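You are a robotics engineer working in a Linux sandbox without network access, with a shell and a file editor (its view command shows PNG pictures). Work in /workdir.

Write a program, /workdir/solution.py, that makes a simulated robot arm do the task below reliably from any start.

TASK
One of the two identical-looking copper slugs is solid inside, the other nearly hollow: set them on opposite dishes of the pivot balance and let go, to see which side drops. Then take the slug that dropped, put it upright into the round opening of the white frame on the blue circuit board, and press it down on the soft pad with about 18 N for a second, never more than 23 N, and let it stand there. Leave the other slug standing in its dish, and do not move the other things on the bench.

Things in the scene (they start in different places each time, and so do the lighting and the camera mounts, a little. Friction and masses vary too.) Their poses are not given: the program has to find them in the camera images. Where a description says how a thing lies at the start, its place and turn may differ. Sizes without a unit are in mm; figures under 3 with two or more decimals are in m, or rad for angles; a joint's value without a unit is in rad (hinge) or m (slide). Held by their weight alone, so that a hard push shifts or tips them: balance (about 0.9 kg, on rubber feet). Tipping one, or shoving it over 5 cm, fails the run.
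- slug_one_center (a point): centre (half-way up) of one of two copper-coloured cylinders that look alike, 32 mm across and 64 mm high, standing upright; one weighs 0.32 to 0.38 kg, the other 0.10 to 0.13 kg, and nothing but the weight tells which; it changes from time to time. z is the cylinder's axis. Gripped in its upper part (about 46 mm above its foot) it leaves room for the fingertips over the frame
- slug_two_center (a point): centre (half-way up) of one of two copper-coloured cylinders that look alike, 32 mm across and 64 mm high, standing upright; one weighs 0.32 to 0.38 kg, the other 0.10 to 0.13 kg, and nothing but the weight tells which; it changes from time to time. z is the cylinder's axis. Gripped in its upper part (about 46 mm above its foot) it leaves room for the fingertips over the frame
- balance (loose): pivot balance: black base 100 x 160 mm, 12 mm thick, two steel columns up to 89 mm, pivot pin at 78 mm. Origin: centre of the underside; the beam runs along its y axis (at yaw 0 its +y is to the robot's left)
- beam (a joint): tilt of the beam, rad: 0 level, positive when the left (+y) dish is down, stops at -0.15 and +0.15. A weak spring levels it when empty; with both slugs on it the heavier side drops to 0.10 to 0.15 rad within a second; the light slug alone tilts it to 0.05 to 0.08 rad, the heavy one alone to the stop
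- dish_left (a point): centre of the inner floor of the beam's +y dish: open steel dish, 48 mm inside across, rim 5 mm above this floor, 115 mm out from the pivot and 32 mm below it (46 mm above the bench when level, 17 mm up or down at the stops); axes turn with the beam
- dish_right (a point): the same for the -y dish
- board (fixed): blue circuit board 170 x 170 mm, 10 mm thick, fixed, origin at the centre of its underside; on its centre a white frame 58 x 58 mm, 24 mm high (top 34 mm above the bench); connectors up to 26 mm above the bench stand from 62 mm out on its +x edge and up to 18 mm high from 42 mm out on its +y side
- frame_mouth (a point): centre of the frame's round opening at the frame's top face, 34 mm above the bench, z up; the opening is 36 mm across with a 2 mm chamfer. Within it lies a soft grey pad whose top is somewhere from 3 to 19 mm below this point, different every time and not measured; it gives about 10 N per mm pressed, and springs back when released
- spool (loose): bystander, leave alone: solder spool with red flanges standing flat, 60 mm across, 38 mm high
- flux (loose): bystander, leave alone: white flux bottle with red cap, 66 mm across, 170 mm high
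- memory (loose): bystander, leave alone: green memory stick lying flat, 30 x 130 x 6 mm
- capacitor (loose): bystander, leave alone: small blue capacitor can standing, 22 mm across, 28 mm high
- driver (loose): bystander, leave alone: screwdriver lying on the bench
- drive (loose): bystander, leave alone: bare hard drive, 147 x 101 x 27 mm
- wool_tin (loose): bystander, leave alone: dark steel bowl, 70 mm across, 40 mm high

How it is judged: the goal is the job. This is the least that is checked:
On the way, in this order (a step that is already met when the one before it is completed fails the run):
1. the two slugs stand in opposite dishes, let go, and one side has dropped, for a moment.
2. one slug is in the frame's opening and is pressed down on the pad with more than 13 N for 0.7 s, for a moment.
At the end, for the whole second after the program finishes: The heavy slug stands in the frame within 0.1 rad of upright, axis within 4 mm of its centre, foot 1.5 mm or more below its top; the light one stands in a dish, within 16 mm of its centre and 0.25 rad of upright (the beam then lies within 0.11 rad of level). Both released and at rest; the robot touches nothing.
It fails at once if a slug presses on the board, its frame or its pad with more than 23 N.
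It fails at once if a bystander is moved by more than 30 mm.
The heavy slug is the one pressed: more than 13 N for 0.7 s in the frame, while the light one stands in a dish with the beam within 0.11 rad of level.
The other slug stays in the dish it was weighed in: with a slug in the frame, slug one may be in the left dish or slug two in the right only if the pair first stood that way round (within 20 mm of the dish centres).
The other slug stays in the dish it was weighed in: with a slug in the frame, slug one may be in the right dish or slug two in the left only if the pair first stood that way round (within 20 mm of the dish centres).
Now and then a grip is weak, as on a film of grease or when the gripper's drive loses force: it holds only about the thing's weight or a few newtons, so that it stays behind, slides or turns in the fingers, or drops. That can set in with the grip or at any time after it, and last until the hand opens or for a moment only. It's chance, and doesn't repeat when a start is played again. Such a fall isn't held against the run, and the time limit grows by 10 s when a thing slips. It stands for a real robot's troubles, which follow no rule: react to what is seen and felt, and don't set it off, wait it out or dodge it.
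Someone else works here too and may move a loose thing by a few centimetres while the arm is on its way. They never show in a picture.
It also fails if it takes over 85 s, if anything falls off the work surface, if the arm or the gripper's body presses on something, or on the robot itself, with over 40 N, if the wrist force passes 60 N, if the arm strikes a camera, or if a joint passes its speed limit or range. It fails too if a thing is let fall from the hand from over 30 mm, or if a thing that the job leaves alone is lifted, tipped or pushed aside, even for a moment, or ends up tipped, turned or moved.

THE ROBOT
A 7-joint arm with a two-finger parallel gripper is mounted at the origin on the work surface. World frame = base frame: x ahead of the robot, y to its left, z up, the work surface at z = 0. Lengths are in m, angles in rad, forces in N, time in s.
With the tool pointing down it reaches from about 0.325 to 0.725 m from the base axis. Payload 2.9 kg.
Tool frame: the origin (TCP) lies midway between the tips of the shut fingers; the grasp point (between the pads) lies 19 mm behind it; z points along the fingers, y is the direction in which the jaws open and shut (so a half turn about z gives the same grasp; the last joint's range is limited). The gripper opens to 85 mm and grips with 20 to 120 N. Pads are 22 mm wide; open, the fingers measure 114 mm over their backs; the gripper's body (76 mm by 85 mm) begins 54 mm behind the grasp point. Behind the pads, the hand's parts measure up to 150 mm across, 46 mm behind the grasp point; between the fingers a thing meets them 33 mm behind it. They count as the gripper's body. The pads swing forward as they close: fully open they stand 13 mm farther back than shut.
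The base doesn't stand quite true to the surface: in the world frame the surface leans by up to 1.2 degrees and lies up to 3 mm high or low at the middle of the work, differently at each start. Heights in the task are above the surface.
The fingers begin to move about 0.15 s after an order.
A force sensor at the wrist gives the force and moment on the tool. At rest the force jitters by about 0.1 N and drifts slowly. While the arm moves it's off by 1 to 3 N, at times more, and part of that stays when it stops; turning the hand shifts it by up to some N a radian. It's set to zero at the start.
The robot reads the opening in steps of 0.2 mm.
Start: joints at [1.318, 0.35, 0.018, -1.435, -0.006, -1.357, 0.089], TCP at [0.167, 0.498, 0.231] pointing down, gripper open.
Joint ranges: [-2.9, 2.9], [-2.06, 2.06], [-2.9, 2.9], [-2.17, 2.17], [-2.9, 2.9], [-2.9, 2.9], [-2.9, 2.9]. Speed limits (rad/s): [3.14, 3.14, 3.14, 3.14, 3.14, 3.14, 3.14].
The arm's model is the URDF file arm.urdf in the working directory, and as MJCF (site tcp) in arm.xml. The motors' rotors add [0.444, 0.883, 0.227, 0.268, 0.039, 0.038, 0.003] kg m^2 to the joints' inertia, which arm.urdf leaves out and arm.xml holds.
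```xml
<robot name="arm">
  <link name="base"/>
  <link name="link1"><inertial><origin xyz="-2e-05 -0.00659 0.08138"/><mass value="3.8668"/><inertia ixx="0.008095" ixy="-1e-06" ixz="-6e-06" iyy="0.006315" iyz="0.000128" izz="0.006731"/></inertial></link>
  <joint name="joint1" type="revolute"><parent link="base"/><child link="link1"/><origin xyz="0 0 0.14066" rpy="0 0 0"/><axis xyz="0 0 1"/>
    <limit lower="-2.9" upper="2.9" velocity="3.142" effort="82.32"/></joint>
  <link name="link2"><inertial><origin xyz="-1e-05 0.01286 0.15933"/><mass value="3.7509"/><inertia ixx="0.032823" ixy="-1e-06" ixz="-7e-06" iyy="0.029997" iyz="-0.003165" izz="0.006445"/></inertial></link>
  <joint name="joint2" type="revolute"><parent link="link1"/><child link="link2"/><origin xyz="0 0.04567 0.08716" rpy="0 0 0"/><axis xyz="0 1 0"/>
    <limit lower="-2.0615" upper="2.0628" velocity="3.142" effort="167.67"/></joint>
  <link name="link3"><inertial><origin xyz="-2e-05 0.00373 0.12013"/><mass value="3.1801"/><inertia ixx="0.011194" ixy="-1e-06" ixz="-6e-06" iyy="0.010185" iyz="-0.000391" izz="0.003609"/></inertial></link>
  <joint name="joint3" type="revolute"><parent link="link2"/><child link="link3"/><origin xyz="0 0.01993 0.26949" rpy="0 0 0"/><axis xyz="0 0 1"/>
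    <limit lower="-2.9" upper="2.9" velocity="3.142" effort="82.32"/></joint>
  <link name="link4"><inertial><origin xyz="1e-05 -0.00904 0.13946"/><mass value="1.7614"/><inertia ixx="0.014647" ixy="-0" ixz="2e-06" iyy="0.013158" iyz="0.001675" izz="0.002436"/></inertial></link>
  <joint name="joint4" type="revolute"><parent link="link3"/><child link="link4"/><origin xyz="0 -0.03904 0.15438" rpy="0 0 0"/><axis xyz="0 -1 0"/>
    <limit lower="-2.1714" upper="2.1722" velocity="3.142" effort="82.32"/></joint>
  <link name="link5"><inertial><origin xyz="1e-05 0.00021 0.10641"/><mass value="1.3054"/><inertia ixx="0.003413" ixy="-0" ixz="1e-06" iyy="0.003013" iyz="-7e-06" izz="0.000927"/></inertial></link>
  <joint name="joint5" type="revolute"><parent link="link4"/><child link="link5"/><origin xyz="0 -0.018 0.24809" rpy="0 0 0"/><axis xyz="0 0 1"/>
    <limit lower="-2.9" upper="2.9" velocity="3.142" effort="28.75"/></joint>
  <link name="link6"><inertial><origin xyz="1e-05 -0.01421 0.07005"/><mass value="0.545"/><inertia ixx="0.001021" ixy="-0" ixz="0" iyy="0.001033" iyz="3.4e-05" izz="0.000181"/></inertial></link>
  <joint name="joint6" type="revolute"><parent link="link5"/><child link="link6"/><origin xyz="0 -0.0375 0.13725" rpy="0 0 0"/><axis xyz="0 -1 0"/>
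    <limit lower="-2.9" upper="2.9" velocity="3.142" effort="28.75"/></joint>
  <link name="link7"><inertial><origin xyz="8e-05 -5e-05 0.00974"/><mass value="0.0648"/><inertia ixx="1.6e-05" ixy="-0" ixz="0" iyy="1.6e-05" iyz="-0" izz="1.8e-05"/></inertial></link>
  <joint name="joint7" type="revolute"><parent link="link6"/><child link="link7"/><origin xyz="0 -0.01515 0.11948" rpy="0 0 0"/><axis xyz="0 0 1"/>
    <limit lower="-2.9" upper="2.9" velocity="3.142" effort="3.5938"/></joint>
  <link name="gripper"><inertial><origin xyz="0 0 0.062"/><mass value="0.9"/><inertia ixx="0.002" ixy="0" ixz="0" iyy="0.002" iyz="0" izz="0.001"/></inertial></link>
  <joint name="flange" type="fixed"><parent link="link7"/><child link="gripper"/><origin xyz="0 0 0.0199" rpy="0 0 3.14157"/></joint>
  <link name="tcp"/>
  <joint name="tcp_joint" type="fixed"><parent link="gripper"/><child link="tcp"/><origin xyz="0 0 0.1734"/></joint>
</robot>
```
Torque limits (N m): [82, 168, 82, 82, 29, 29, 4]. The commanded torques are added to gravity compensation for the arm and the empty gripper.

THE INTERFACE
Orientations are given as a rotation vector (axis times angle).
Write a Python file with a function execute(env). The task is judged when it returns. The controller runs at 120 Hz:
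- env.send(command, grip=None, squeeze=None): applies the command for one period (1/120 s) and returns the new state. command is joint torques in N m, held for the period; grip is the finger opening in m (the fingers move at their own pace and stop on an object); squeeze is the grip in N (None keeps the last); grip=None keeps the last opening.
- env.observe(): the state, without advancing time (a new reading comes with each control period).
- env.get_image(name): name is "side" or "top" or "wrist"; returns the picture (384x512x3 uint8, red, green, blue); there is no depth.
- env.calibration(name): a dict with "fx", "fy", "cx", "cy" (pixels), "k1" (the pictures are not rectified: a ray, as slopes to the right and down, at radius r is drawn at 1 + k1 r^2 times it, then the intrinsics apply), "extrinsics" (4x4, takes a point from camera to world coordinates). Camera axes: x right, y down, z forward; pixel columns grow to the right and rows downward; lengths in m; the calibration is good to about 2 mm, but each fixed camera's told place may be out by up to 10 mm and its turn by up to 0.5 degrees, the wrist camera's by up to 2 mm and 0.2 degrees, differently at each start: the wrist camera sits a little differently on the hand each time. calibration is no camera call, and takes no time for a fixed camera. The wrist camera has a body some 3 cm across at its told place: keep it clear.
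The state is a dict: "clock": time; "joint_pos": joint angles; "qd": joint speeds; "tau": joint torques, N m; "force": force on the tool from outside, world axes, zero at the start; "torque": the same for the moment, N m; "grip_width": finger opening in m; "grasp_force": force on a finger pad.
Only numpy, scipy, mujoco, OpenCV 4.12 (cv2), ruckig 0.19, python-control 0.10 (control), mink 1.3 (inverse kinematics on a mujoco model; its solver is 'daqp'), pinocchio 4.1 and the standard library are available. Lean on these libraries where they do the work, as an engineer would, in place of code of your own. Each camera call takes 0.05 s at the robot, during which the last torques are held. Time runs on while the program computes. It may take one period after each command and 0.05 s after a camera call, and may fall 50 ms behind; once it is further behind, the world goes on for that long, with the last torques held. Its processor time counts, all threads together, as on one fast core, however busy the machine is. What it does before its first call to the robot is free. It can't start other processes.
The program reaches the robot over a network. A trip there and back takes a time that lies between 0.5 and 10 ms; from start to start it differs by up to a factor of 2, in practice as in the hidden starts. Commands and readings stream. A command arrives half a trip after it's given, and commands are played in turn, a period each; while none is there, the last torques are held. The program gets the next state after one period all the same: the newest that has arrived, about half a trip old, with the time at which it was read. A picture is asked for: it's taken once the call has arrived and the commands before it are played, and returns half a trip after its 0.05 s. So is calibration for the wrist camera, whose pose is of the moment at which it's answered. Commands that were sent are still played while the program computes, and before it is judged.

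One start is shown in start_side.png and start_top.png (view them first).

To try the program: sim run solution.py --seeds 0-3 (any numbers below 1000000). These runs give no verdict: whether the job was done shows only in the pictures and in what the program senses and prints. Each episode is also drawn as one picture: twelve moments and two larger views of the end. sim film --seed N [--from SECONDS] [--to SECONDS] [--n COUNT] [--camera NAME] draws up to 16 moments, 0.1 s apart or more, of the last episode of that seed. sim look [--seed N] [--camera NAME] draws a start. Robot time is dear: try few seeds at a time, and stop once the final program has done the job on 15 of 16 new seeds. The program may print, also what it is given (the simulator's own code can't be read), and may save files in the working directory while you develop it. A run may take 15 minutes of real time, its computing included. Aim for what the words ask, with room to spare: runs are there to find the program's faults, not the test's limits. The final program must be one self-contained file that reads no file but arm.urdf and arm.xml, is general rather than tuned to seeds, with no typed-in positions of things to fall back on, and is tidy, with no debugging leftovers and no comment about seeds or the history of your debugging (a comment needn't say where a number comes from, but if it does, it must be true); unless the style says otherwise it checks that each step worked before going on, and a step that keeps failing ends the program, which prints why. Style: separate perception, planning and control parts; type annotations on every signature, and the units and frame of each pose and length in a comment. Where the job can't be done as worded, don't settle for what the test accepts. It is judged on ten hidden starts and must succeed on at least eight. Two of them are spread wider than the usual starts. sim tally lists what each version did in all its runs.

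View /workdir/start_side.png

View /workdir/start_top.png

```bash
cd /workdir; ls -la; cat arm.xml; sim --help; nproc; python -V
```

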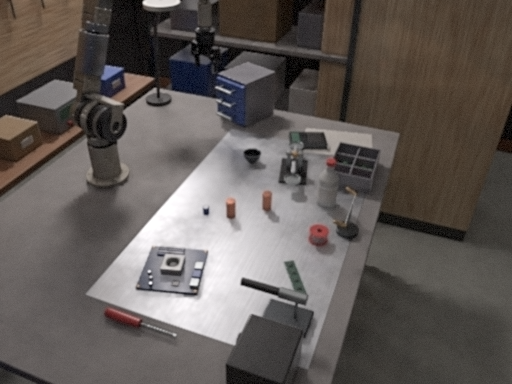

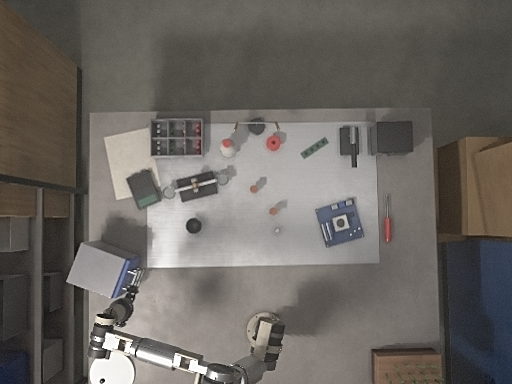

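```text
total 552
drwxr-xr-x  3 agent agent   4096 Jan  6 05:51 .
drwxr-xr-x 23 root  root    4096 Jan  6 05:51 ..
-rw-r--r--  1 agent agent   3473 Jan  1  1970 arm.urdf
-rw-r--r--  1 agent agent   2418 Jan  1  1970 arm.xml
drwxr-xr-x  2 agent agent   4096 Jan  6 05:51 pics
-rw-r--r--  1 agent agent 282074 Jan  1  1970 start_side.png
-rw-r--r--  1 agent agent 261183 Jan  1  1970 start_top.png
<mujoco model="arm">
  <compiler angle="radian" eulerseq="XYZ"/>
  <worldbody>
    <body name="link1" pos="0 0 0.14066" euler="0 0 0">
      <joint name="joint1" axis="0 0 1" range="-2.9 2.9" armature="0.444"/>
      <inertial pos="-2e-05 -0.00659 0.08138" mass="3.8668" fullinertia="0.008095 0.006315 0.006731 -1e-06 -6e-06 0.000128"/>
      <body name="link2" pos="0 0.04567 0.08716" euler="0 0 0">
        <joint name="joint2" axis="0 1 0" range="-2.0615 2.0628" armature="0.883"/>
        <inertial pos="-1e-05 0.01286 0.15933" mass="3.7509" fullinertia="0.032823 0.029997 0.006445 -1e-06 -7e-06 -0.003165"/>
        <body name="link3" pos="0 0.01993 0.26949" euler="0 0 0">
          <joint name="joint3" axis="0 0 1" range="-2.9 2.9" armature="0.227"/>
          <inertial pos="-2e-05 0.00373 0.12013" mass="3.1801" fullinertia="0.011194 0.010185 0.003609 -1e-06 -6e-06 -0.000391"/>
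          <body name="link4" pos="0 -0.03904 0.15438" euler="0 0 0">
            <joint name="joint4" axis="0 -1 0" range="-2.1714 2.1722" armature="0.268"/>
            <inertial pos="1e-05 -0.00904 0.13946" mass="1.7614" fullinertia="0.014647 0.013158 0.002436 -0 2e-06 0.001675"/>
            <body name="link5" pos="0 -0.018 0.24809" euler="0 0 0">
              <joint name="joint5" axis="0 0 1" range="-2.9 2.9" armature="0.0389"/>
              <inertial pos="1e-05 0.00021 0.10641" mass="1.3054" fullinertia="0.003413 0.003013 0.000927 -0 1e-06 -7e-06"/>
              <body name="link6" pos="0 -0.0375 0.13725" euler="0 0 0">
                <joint name="joint6" axis="0 -1 0" range="-2.9 2.9" armature="0.0378"/>
                <inertial pos="1e-05 -0.01421 0.07005" mass="0.545" fullinertia="0.001021 0.001033 0.000181 -0 0 3.4e-05"/>
                <body name="link7" pos="0 -0.01515 0.11948" euler="0 0 0">
                  <joint name="joint7" axis="0 0 1" range="-2.9 2.9" armature="0.00314"/>
                  <inertial pos="8e-05 -5e-05 0.00974" mass="0.0648" fullinertia="1.6e-05 1.6e-05 1.8e-05 -0 0 -0"/>
                  <body name="gripper" pos="0 0 0.0199" euler="0 0 3.14157">
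                    <inertial pos="0 0 0.062" mass="0.9" diaginertia="0.002 0.002 0.001"/>
                    <site name="tcp" pos="0 0 0.1734"/>
                  </body>
                </body>
              </body>
            </body>
          </body>
        </body>
      </body>
    </body>
  </worldbody>
</mujoco>usage: sim [-h] {run,look,film,tally} ...

positional arguments:
  {run,look,film,tally}

options:
  -h, --help            show this help message and exit
4
Python 3.13.15
```

```bash
cd /workdir; sim run --help; sim look --help; sim film --help; sim tally --help; ls pics; python -c "
import cv2
for n in ['side','top']:
    im=cv2.imread(f'start_{n}.png');print(im.shape)
    cv2.imwrite(f'/tmp/{n}_big.png',cv2.resize(im[100:330,90:410],None,fx=4,fy=4,interpolation=cv2.INTER_CUBIC))
"
```

View /tmp/top_big.png

View /tmp/side_big.png

```text
usage: sim run [-h] [--seeds SEEDS] [--film] program

positional arguments:
  program

options:
  -h, --help     show this help message and exit
  --seeds SEEDS
  --film
usage: sim look [-h] [--seed SEED] [--camera CAMERA]

options:
  -h, --help       show this help message and exit
  --seed SEED
  --camera CAMERA
usage: sim film [-h] [--seed SEED] [--from START] [--to STOP] [--n N]
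                [--camera CAMERA]

options:
  -h, --help       show this help message and exit
  --seed SEED
  --from START
  --to STOP
  --n N
  --camera CAMERA
usage: sim tally [-h] [program]

positional arguments:
  program

options:
  -h, --help  show this help message and exit
(384, 512, 3)
(384, 512, 3)
```

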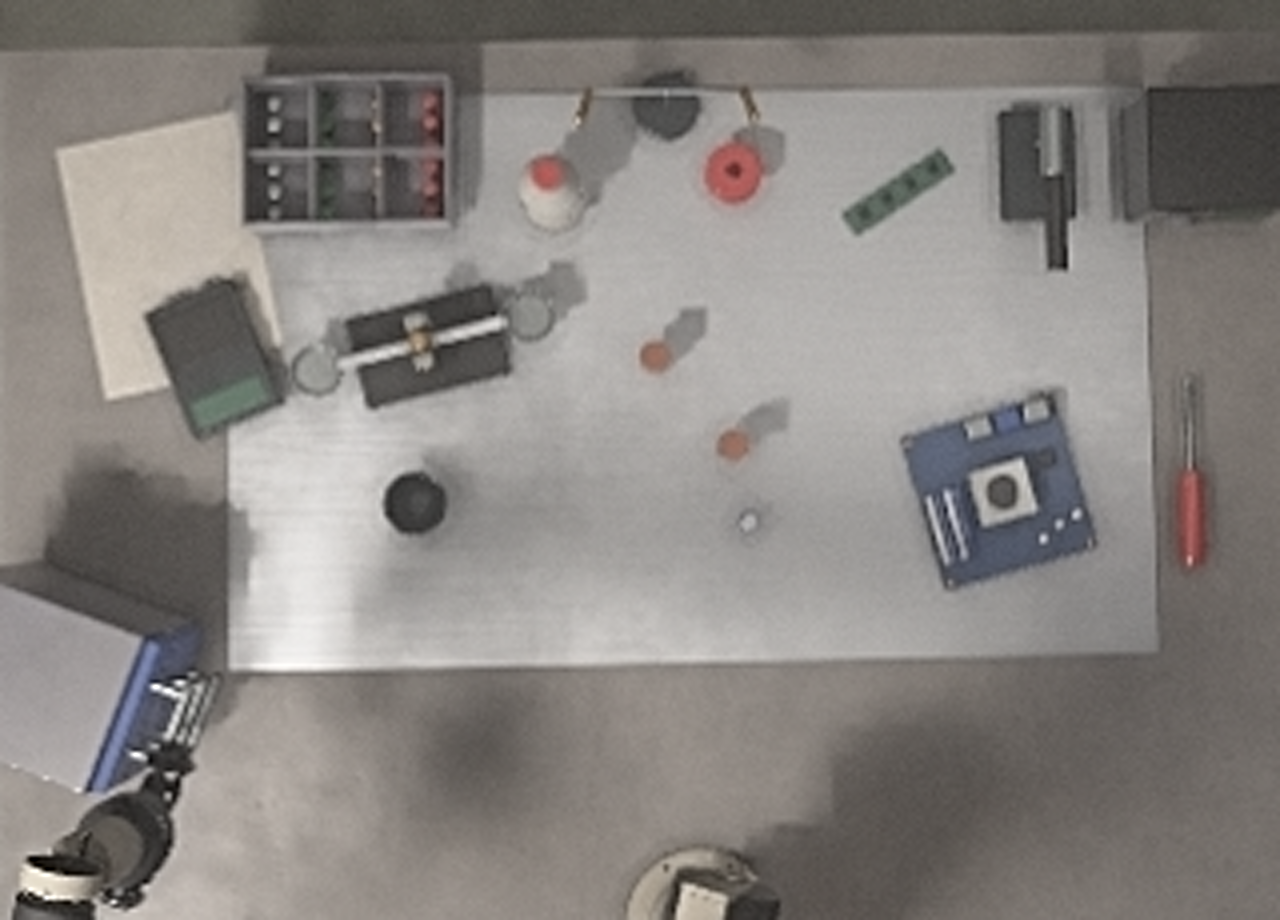

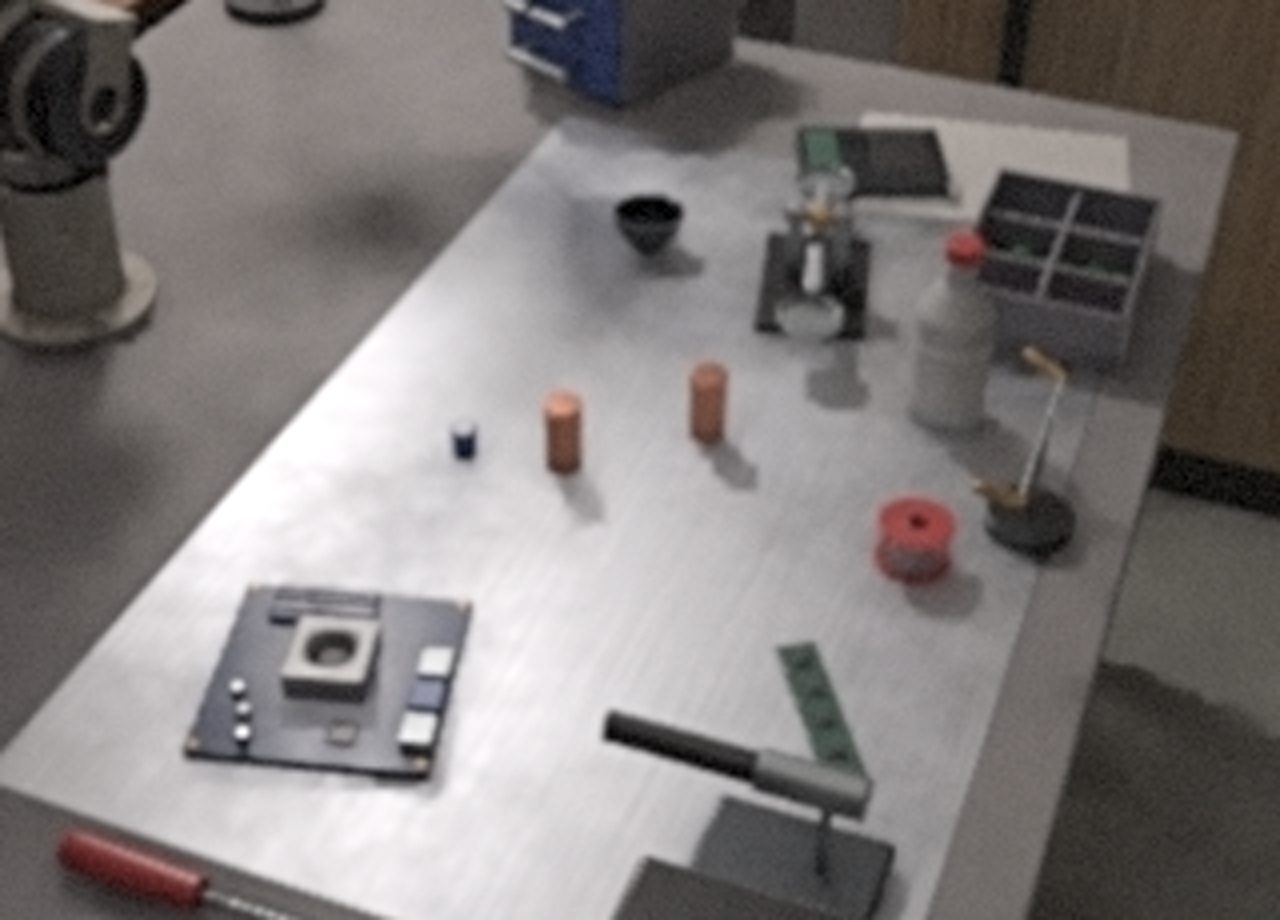

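```bash
cd /workdir; for s in 1 2 3 4 5 6 7 8; do sim look --seed $s --camera top; done; sim look --seed 1 --camera wrist; sim look --seed 1; ls pics
```

```text
picture: /workdir/pics/look_1.png
picture: /workdir/pics/look_2.png
picture: /workdir/pics/look_3.png
picture: /workdir/pics/look_4.png
picture: /workdir/pics/look_5.png
picture: /workdir/pics/look_6.png
picture: /workdir/pics/look_7.png
picture: /workdir/pics/look_8.png
picture: /workdir/pics/look_9.png
picture: /workdir/pics/look_10.png
look_1.png
look_10.png
look_2.png
look_3.png
look_4.png
look_5.png
look_6.png
look_7.png
look_8.png
look_9.png
```

```bash
cd /workdir; python -c "
import cv2,numpy as np
ims=[cv2.imread(f'pics/look_{i}.png') for i in range(1,11)]
print([i.shape for i in ims])
c=[cv2.resize(i[90:330,80:440],None,fx=2,fy=2,interpolation=cv2.INTER_CUBIC) for i in ims[:8]]
cv2.imwrite('/tmp/m.png',np.vstack([np.hstack(c[i:i+2]) for i in range(0,8,2)]))
"
```

View /tmp/m.png

View /workdir/pics/look_9.png

```text
[(384, 512, 3), (384, 512, 3), (384, 512, 3), (384, 512, 3), (384, 512, 3), (384, 512, 3), (384, 512, 3), (384, 512, 3), (384, 512, 3), (384, 512, 3)]
```

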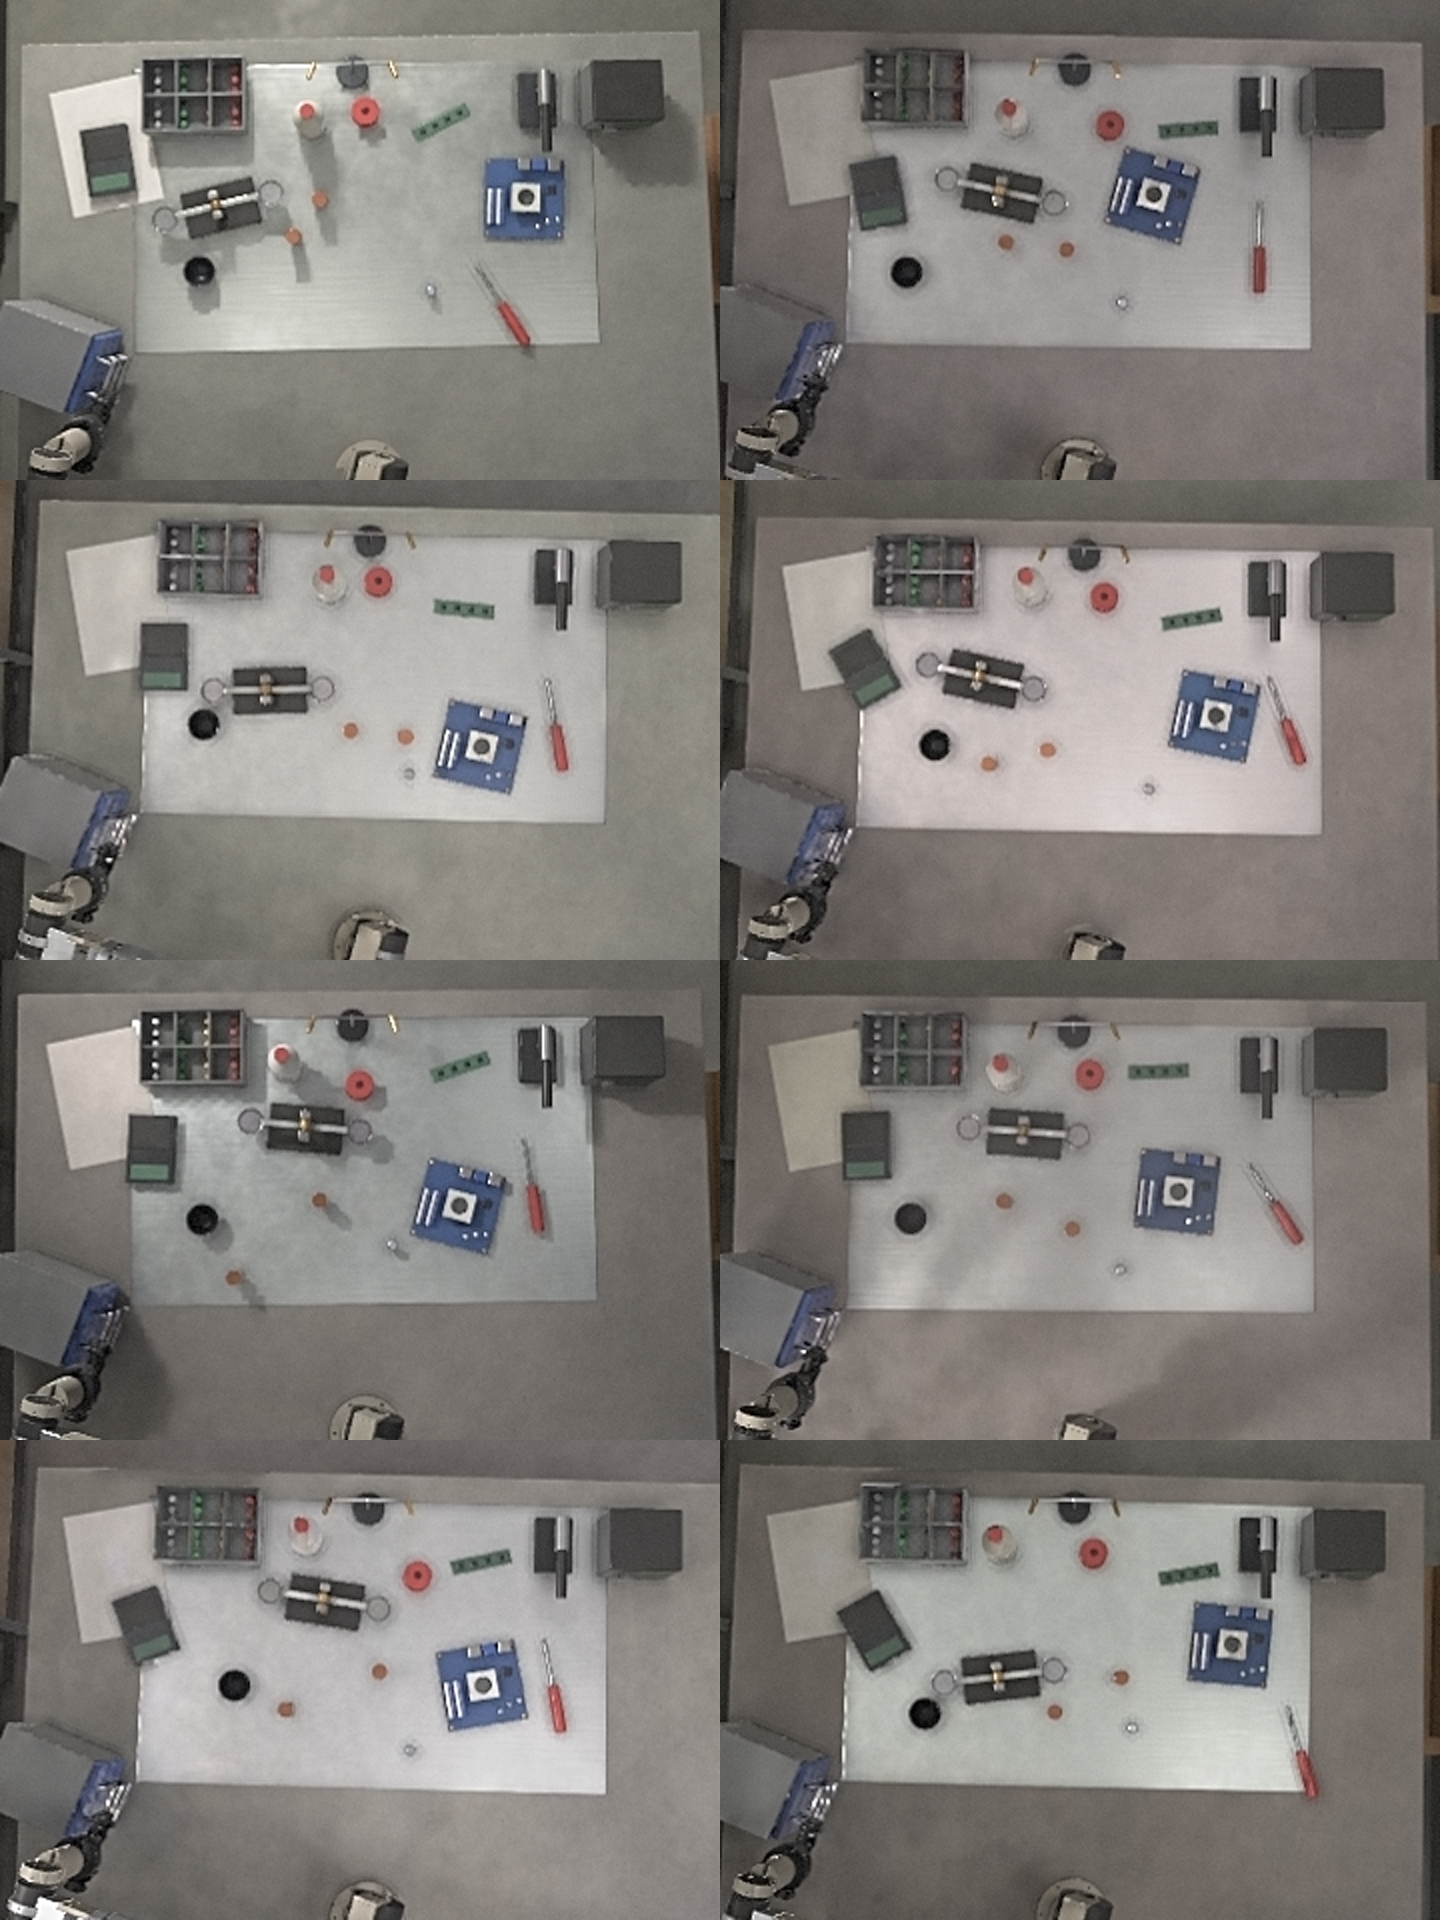

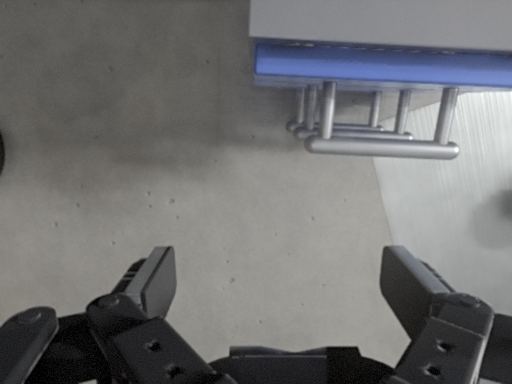

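```bash
cd /workdir; mkdir -p dev data; cat > dev/p0.py <<'E'
import numpy as np, pickle, mujoco, os
def execute(env):
    np.set_printoptions(precision=4,suppress=True,linewidth=150)
    m=mujoco.MjModel.from_xml_path('arm.xml');d=mujoco.MjData(m)
    print(os.getcwd(), __file__ if '__file__' in globals() else None)
    s=env.observe();print(s)
    d.qpos[:]=s['joint_pos'];mujoco.mj_forward(m,d)
    T=np.eye(4);T[:3,:3]=d.site_xmat[0].reshape(3,3);T[:3,3]=d.site_xpos[0];print(T)
    out={}
    for n in ['top','side','wrist']:
        c=env.calibration(n);print(n,c);out[n]=(c,env.get_image(n));print(env.observe()['clock'])
    print(np.linalg.inv(T)@np.array(out['wrist'][0]['extrinsics']))
    for i in range(6):
        s=env.send(np.zeros(7));print(s['clock'],s['joint_pos'],s['qd'],s['tau'],s['force'])
    pickle.dump(out,open('data/p0_%d.pkl'%len(os.listdir('data')),'wb'))
E
sim run dev/p0.py --seeds 1; ls data pics
```

```text
seed 1: ran (1.51 s)
  peaks (forces smoothed over 0.04 s; joint_speed as a share of its limit): {'wrist_N': 1.51, 'joint_speed': 0.03}
  printed:
    /workdir /workdir/dev/p0.py
    {'clock': 0.0, 'joint_pos': array([ 1.3218,  0.3548,  0.0223, -1.4414, -0.0012, -1.356 ,  0.0908]), 'qd': array([-0.0032, -0.0002,  0.004 ,  0.0031,  0.0022,  0.0029,  0.0016]), 'tau': array([ -0.4404, -23.2393,  -1.7006,  12.2371,  -1.0947,   0.048 ,   0.0116]), 'force': array([0., 0., 0.]), 'torque': array([ 0.0034, -0.0079,  0.0023]), 'grasp_force': 0.0, 'grip_width': 0.085505}
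    [[ 0.3132  0.9497 -0.0088  0.1611]
     [ 0.9496 -0.3132 -0.0088  0.4974]
     [-0.0111 -0.0056 -0.9999  0.2256]
     [ 0.      0.      0.      1.    ]]
    top {'fx': 450.08935489851166, 'fy': 450.08935489851166, 'cx': 258.6816124195149, 'cy': 193.0178581987537, 'k1': -0.021100349828242108, 'extrinsics': array([[-0.0201, -0.9983,  0.0542,  0.4615],
           [-0.9998,  0.0204,  0.0039,  0.0257],
           [-0.005 , -0.0541, -0.9985,  1.9428],
           [ 0.    ,  0.    ,  0.    ,  1.    ]])}
    0.05
    side {'fx': 477.9503980644785, 'fy': 477.9503980644785, 'cx': 258.8217867897262, 'cy': 191.93261106385768, 'k1': -0.06778400264651033, 'extrinsics': array([[ 0.9401,  0.1654, -0.2982,  1.0247],
           [ 0.3385, -0.5577,  0.7579, -1.1294],
           [-0.041 , -0.8134, -0.5802,  0.9521],
           [ 0.    ,  0.    ,  0.    ,  1.    ]])}
    0.1083
    wrist {'fx': 340.7094508846841, 'fy': 340.7094508846841, 'cx': 256.61576339901336, 'cy': 190.85626959314956, 'k1': 0.01007917446847332, 'extrinsics': array([[ 0.9493, -0.3008, -0.0914,  0.1742],
           [-0.3143, -0.9131, -0.2598,  0.5647],
           [-0.0053,  0.2753, -0.9613,  0.368 ],
           [ 0.    ,  0.    ,  0.    ,  1.    ]])}
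    0.1583
    [[-0.0011 -0.9643 -0.2646  0.0664]
     [ 1.     -0.0012 -0.0001 -0.0094]
     [-0.0002 -0.2646  0.9643 -0.143 ]
     [ 0.      0.      0.      1.    ]]
    0.1667 [ 1.3207  0.3548  0.0222 -1.4413 -0.0012 -1.3559  0.0908] [-0.0021  0.0029 -0.0037 -0.0023 -0.0014  0.0001  0.0006] [ -0.4343 -25.0945  -1.1645  12.3214  -0.7377  -0.0244   0.0101] [-0.1235  0.8935  0.8435]
    0.175 [ 1.3208  0.355   0.0223 -1.4414 -0.0012 -1.3559  0.0908] [ 0.0007  0.0004  0.0017  0.0025  0.0003 -0.0028 -0.    ] [ -0.4194 -25.0796  -1.151   12.3193  -0.764   -0.0163   0.0108] [-0.0196  0.5767 -0.0232]
    0.1833 [ 1.321   0.3551  0.0223 -1.4415 -0.0012 -1.3559  0.0908] [-0.0009  0.0029 -0.0026  0.0019  0.0037 -0.0001  0.001 ] [ -0.4173 -25.0898  -1.1754  12.3323  -0.7548  -0.0286   0.001 ] [ 0.1587  0.4519 -0.3604]
    0.1917 [ 1.3211  0.355   0.0223 -1.4415 -0.0012 -1.3559  0.0908] [ 0.001   0.0018 -0.0014 -0.0023 -0.003   0.0004 -0.0013] [ -0.4401 -25.0667  -1.1511  12.3303  -0.7653  -0.0008  -0.0175] [-0.0144  0.1683 -0.7591]
    0.2 [ 1.3213  0.3549  0.0223 -1.4414 -0.0012 -1.3559  0.0908] [-0.0001 -0.0014 -0.0013 -0.0001  0.0007  0.0011 -0.0019] [ -0.4226 -25.0708  -1.1602  12.3195  -0.7897  -0.0356   0.0031] [-0.1268 -0.0063 -0.4797]
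    0.2083 [ 1.3214  0.3548  0.0222 -1.4413 -0.0012 -1.3559  0.0908] [ 0.0003  0.0002  0.0017 -0.0028  0.     -0.0002 -0.0012] [ -0.4233 -25.0846  -1.15    12.3537  -0.7788  -0.0099   0.0011] [-0.0229  0.1253  0.0423]
seed 1 drawn, picture: /workdir/pics/film_1_1.png
1 run
data:
p0_0.pkl

pics:
film_1_1.png
look_1.png
look_10.png
look_2.png
look_3.png
look_4.png
look_5.png
look_6.png
look_7.png
look_8.png
look_9.png
```

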